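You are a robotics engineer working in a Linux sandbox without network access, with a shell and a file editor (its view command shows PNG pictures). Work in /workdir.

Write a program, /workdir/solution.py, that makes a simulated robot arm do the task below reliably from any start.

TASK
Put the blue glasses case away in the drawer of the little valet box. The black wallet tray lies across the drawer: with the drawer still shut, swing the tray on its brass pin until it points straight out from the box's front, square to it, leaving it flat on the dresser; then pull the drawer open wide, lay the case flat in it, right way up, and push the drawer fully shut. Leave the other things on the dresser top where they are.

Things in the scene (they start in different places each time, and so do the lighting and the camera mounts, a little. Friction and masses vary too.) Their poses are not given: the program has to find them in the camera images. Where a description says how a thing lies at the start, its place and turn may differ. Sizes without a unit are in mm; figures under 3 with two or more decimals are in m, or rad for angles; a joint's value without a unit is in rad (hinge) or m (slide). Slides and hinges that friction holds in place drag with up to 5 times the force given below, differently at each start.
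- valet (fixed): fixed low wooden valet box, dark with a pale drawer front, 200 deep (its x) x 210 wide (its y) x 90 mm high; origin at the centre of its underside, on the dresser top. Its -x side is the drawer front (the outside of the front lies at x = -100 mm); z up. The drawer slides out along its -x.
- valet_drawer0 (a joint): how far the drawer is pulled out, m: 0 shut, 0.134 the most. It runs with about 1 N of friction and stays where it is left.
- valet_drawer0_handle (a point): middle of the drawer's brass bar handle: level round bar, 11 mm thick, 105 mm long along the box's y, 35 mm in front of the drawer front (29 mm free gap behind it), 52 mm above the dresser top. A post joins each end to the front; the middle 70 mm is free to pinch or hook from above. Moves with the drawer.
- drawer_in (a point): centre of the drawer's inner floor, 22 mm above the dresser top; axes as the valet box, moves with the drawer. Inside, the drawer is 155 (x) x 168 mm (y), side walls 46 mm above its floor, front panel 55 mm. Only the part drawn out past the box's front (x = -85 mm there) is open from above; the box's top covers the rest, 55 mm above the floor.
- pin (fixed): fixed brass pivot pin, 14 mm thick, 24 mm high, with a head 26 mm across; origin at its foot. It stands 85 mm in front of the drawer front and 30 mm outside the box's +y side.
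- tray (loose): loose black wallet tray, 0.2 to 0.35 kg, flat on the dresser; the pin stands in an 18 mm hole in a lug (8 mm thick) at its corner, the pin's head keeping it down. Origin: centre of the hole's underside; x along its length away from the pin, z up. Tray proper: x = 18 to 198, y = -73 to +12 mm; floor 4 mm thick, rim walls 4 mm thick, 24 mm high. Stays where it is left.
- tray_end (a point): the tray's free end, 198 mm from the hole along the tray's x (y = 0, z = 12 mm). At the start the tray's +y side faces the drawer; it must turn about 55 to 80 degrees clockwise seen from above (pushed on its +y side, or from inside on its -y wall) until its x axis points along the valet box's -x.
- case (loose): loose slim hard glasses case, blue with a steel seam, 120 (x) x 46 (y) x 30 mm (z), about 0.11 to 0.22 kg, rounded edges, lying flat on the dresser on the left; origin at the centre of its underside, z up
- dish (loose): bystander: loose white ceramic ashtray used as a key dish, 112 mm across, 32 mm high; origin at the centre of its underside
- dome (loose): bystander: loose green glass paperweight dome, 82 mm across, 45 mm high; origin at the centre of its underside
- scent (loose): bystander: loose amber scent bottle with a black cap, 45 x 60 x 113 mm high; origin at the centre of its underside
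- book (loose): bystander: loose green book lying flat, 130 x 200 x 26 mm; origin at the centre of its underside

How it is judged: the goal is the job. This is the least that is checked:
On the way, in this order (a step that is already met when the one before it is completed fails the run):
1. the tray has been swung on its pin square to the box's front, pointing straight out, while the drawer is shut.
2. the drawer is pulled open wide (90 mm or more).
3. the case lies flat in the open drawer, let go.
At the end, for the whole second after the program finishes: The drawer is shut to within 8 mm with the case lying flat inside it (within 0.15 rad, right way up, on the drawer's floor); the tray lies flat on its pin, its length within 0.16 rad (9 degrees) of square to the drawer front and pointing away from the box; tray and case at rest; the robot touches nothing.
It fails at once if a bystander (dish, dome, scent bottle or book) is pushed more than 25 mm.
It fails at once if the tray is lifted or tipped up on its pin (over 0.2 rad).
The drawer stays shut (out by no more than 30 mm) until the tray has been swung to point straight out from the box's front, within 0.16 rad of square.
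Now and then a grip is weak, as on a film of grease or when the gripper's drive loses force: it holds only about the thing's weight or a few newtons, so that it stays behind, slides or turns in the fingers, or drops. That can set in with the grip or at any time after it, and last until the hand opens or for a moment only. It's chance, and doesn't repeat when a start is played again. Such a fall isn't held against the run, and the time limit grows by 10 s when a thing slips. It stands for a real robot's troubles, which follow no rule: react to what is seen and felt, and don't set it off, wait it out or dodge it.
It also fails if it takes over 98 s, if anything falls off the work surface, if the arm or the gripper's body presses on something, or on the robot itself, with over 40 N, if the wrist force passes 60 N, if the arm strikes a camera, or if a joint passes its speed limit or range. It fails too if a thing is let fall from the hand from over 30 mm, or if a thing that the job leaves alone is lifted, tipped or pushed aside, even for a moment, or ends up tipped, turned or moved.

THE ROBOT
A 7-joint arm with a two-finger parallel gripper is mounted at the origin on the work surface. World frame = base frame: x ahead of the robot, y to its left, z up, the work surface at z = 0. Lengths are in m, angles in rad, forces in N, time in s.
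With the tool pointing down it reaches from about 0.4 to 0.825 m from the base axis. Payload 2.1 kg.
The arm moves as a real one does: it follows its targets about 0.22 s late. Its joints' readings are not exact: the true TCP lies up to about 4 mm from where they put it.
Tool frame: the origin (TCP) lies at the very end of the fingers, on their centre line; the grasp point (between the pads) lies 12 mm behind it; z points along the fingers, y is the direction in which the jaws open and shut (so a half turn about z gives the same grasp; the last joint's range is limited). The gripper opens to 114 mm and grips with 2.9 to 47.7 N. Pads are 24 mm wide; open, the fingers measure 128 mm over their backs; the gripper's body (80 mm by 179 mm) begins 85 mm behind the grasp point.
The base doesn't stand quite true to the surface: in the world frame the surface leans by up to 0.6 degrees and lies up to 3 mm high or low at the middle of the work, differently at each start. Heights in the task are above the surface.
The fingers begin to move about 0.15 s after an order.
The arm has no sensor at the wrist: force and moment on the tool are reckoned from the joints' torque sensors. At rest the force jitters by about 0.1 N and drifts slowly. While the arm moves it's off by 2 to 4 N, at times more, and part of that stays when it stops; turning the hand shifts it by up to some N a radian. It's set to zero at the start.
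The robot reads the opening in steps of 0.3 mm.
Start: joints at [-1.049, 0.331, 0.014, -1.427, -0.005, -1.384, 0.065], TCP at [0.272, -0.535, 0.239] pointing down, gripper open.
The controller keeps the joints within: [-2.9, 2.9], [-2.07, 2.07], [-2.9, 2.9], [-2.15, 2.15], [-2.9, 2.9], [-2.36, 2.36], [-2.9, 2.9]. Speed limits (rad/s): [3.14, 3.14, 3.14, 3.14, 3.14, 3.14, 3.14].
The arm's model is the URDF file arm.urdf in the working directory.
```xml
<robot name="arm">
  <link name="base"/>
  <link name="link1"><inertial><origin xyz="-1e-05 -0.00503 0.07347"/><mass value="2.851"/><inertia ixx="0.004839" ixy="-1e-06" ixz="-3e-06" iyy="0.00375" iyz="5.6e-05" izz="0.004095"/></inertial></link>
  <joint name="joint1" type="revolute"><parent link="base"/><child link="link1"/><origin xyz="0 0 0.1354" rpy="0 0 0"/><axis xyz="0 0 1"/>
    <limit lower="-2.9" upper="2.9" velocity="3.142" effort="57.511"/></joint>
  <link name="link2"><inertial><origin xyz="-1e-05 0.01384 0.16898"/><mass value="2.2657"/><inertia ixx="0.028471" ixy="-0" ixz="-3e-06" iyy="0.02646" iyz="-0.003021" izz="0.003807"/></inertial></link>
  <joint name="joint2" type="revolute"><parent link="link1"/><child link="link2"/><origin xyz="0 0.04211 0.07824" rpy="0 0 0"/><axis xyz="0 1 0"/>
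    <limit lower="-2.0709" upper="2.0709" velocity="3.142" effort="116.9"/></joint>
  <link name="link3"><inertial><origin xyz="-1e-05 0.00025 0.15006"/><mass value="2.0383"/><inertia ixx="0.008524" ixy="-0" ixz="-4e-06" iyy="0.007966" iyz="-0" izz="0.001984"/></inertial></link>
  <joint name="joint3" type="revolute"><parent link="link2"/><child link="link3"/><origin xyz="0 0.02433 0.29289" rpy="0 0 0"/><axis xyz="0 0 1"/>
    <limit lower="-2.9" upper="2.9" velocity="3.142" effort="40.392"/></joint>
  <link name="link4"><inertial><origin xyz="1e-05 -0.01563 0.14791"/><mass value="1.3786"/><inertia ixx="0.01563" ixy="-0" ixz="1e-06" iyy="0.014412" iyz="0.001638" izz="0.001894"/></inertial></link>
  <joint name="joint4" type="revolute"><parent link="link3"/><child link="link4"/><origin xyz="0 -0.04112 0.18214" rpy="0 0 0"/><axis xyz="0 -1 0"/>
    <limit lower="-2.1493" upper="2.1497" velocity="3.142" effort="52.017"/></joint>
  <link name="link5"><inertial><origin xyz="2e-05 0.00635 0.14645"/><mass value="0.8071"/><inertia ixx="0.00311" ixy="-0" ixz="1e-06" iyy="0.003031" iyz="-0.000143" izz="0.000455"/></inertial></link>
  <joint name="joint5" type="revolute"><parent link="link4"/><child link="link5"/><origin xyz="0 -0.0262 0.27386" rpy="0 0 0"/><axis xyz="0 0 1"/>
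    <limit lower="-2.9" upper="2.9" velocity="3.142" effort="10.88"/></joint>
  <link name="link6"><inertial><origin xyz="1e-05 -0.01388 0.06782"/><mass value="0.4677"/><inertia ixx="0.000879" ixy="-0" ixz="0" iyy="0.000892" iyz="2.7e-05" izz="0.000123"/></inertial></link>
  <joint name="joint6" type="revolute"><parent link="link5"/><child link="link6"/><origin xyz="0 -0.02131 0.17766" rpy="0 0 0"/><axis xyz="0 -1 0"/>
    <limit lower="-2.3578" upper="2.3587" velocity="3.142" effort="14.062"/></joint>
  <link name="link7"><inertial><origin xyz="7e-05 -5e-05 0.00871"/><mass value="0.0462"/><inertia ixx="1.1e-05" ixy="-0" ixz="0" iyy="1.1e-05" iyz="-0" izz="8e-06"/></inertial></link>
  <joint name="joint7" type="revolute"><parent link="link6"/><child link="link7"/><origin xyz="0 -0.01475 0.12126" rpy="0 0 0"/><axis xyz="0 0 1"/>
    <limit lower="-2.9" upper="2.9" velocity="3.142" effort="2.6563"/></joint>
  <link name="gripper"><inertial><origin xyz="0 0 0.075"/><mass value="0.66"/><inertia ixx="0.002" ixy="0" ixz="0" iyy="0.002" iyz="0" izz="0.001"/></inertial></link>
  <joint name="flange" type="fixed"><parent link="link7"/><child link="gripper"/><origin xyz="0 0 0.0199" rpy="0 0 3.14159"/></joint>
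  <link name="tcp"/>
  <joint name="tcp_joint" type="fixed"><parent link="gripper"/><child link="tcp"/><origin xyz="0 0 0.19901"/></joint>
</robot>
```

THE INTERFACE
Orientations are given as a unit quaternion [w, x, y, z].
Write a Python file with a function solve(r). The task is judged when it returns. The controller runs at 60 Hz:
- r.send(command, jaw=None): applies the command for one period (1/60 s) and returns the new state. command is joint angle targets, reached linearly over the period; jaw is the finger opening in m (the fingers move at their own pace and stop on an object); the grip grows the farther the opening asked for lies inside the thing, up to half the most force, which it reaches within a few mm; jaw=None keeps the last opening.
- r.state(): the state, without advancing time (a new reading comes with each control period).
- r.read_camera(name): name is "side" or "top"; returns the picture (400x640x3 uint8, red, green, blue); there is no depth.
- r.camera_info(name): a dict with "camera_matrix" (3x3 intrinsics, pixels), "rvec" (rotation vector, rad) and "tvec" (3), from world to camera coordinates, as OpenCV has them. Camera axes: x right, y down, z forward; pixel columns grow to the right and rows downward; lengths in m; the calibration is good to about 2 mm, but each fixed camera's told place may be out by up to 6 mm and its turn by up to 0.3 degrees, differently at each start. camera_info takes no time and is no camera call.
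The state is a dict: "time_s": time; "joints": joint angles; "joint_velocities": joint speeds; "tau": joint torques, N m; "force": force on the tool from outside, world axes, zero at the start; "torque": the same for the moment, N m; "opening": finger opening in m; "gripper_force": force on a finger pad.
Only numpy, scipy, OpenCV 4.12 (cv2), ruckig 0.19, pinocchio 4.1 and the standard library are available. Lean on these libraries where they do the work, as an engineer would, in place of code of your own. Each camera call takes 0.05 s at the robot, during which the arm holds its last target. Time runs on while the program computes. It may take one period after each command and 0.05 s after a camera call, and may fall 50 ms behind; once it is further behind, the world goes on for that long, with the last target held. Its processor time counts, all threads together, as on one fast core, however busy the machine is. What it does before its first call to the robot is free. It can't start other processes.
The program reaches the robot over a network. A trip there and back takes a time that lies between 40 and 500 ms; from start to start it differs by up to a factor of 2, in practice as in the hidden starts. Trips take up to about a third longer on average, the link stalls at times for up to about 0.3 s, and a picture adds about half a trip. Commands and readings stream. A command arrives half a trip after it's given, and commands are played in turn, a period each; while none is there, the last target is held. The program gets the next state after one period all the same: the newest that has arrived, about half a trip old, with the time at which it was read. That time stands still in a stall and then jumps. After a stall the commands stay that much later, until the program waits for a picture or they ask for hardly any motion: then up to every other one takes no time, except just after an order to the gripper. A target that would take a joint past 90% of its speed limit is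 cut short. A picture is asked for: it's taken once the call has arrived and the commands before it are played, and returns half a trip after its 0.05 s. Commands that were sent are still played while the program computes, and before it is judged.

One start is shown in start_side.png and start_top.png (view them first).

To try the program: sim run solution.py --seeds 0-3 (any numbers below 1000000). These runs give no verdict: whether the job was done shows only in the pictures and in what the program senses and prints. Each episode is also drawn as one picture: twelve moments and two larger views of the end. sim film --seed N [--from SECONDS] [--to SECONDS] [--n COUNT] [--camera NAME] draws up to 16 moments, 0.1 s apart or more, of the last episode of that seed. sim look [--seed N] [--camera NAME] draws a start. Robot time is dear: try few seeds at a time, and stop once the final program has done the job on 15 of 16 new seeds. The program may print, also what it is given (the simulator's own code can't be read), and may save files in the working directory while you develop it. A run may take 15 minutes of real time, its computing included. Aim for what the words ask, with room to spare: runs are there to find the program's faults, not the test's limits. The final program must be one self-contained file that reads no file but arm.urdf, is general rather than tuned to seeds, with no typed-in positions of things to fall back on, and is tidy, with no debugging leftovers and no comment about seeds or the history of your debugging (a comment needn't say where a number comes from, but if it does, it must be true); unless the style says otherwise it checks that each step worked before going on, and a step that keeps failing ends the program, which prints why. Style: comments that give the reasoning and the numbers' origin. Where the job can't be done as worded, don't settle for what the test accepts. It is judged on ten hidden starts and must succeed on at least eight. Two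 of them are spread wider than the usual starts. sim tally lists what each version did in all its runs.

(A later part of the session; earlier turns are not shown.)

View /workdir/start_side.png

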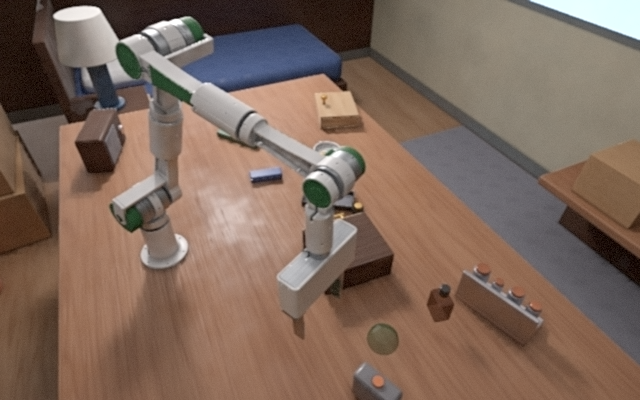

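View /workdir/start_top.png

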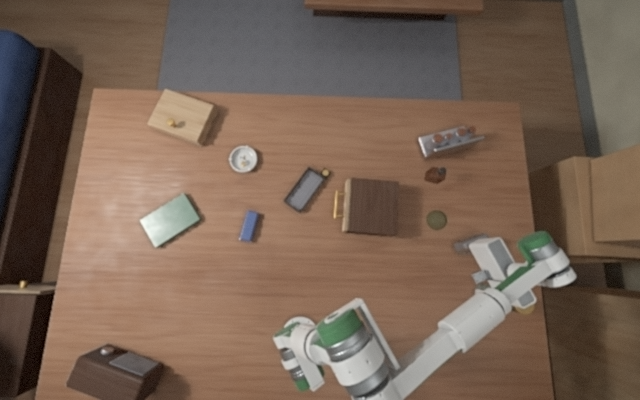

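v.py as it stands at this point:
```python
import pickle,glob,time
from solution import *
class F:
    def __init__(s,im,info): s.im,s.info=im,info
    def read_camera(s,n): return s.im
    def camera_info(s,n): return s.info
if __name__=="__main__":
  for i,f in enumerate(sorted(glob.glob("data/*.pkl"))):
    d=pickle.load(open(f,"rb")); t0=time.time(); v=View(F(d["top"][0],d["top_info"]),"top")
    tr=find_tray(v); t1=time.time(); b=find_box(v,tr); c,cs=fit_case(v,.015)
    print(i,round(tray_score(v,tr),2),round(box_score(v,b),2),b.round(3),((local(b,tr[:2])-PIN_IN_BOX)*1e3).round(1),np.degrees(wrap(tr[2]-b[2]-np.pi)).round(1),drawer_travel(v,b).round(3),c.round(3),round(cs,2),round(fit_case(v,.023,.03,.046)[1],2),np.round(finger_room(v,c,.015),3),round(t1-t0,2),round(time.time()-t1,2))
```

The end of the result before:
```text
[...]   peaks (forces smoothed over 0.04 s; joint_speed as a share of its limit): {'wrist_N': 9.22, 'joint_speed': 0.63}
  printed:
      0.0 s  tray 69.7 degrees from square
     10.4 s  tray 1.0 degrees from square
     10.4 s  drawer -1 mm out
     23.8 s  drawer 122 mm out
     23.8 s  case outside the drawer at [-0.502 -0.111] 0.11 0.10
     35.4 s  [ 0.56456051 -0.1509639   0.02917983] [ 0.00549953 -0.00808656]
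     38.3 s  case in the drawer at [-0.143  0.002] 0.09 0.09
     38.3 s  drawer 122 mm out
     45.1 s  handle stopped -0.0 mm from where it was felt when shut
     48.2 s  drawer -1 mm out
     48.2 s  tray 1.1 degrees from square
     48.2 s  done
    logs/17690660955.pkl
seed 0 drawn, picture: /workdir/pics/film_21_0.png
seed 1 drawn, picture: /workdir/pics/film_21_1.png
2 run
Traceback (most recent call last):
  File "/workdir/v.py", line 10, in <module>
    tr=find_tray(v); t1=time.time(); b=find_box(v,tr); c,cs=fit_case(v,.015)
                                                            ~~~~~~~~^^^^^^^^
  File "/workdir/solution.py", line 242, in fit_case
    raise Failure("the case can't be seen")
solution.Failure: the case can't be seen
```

View /workdir/pics/film_21_0.png

```bash
cd /workdir; cat > show.py <<'E'
import sys
from v import *
rows=[]
for f in sys.argv[1:]:
    log,ims=pickle.load(open(f,"rb")); ims=[i for i in ims if i[0]=="top"]
    v=View(F(*ims[0][2:]),"top"); b=find_box(v,find_tray(v))
    X,Y=np.meshgrid(np.arange(-.42,.0,.001),np.arange(.24,-.14,-.001))
    rows.append(np.hstack([cv2.remap(i[2][...,::-1],v.project(place(b,np.dstack([X,Y,X*0+.04]))).astype(np.float32),None,cv2.INTER_CUBIC) for i in ims[-4:]]))
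cv2.imwrite("pics/e.png",np.vstack(rows))
E
python3 show.py logs/*; python3 - <<'E'
from v import *
o=[]
for i,f in enumerate(sorted(glob.glob("data/*.pkl"))):
    d=pickle.load(open(f,"rb")); v=View(F(d["top"][0],d["top_info"]),"top")
    tr=find_tray(v); B=cv2.blur(v.plan(v.blue,.015),(3,3)); k=np.unravel_index(B.argmax(),B.shape); p=np.r_[GRID[k],.015]
    print(i,B.max().round(3),np.percentile(v.sample(v.blue,place(tr,line((.04,-.03),(.18,-.03),.004))),[50,100]).round(3))
    row=[]
    for c in("top","side"):
        u=View(F(d[c][0],d[c+"_info"]),c).project(p); row.append(cv2.resize(cv2.getRectSubPix(d[c][0],(56,56),tuple(u)),None,fx=5,fy=5,interpolation=cv2.INTER_CUBIC))
    o.append(np.hstack(row)[...,::-1])
cv2.imwrite("pics/all.png",np.vstack([np.hstack(o[i:i+3]) for i in range(0,18,3)]))
E
```

View /workdir/pics/e.png

View /workdir/pics/all.png

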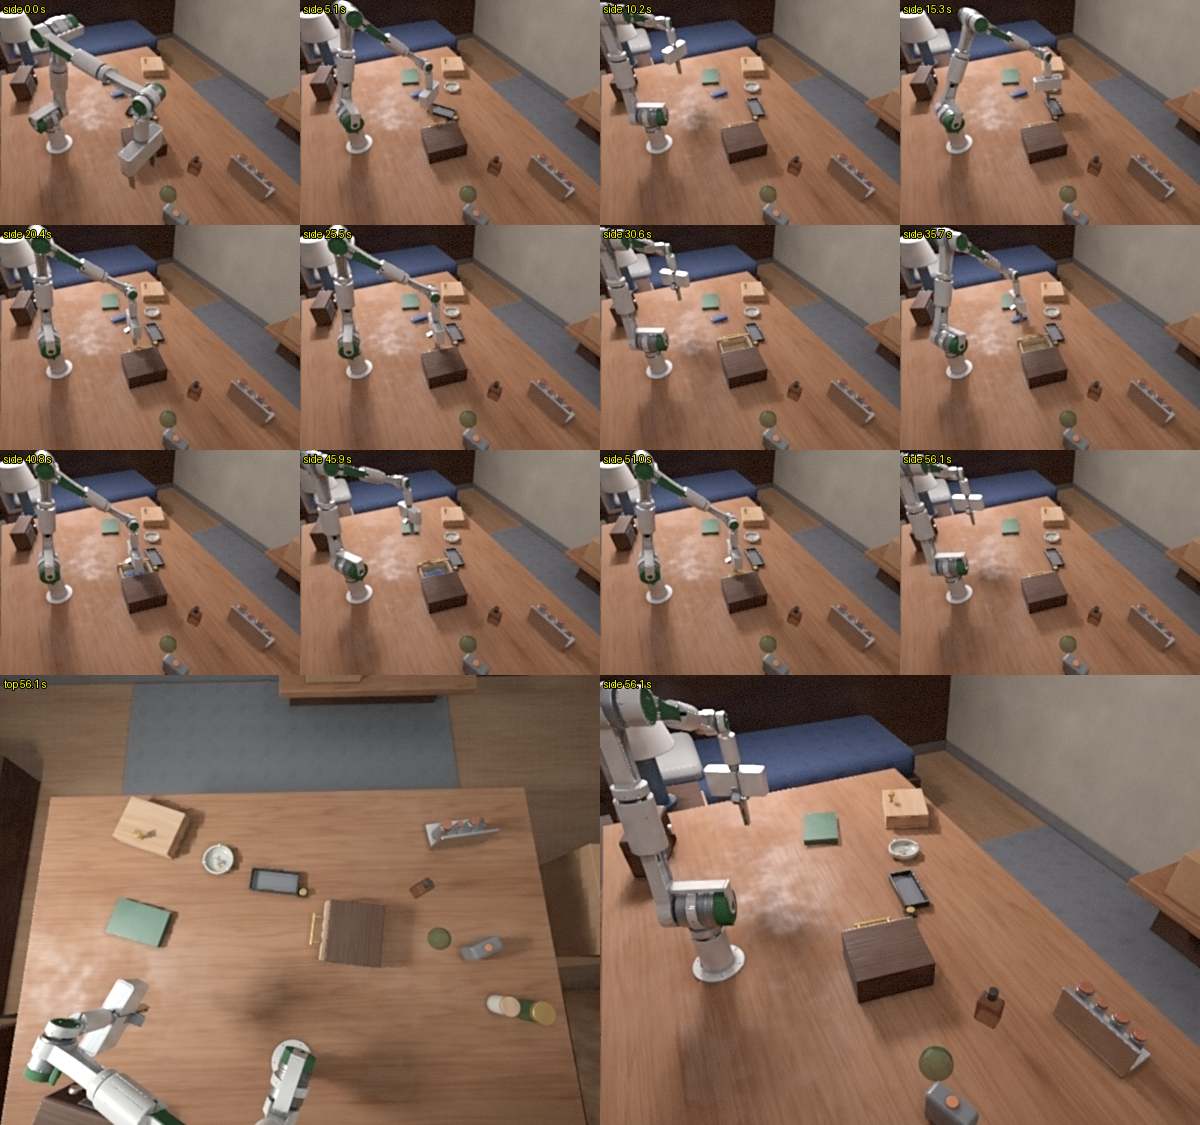

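```text
0 0.109 [0.003 0.004]
1 0.113 [0.007 0.007]
2 0.089 [0.013 0.014]
3 0.114 [0.001 0.002]
4 0.107 [0.007 0.008]
5 0.115 [0.009 0.009]
6 0.098 [0.003 0.005]
7 0.099 [0.012 0.013]
8 0.107 [0.012 0.013]
9 0.088 [-0.001 -0.   ]
10 0.104 [0.001 0.002]
11 0.094 [0.008 0.01 ]
12 0.103 [0.006 0.006]
13 0.098 [0.017 0.017]
14 0.108 [0.005 0.005]
15 0.059 [-0.005 -0.005]
16 0.088 [0.015 0.017]
17 0.08 [0.007 0.008]
```

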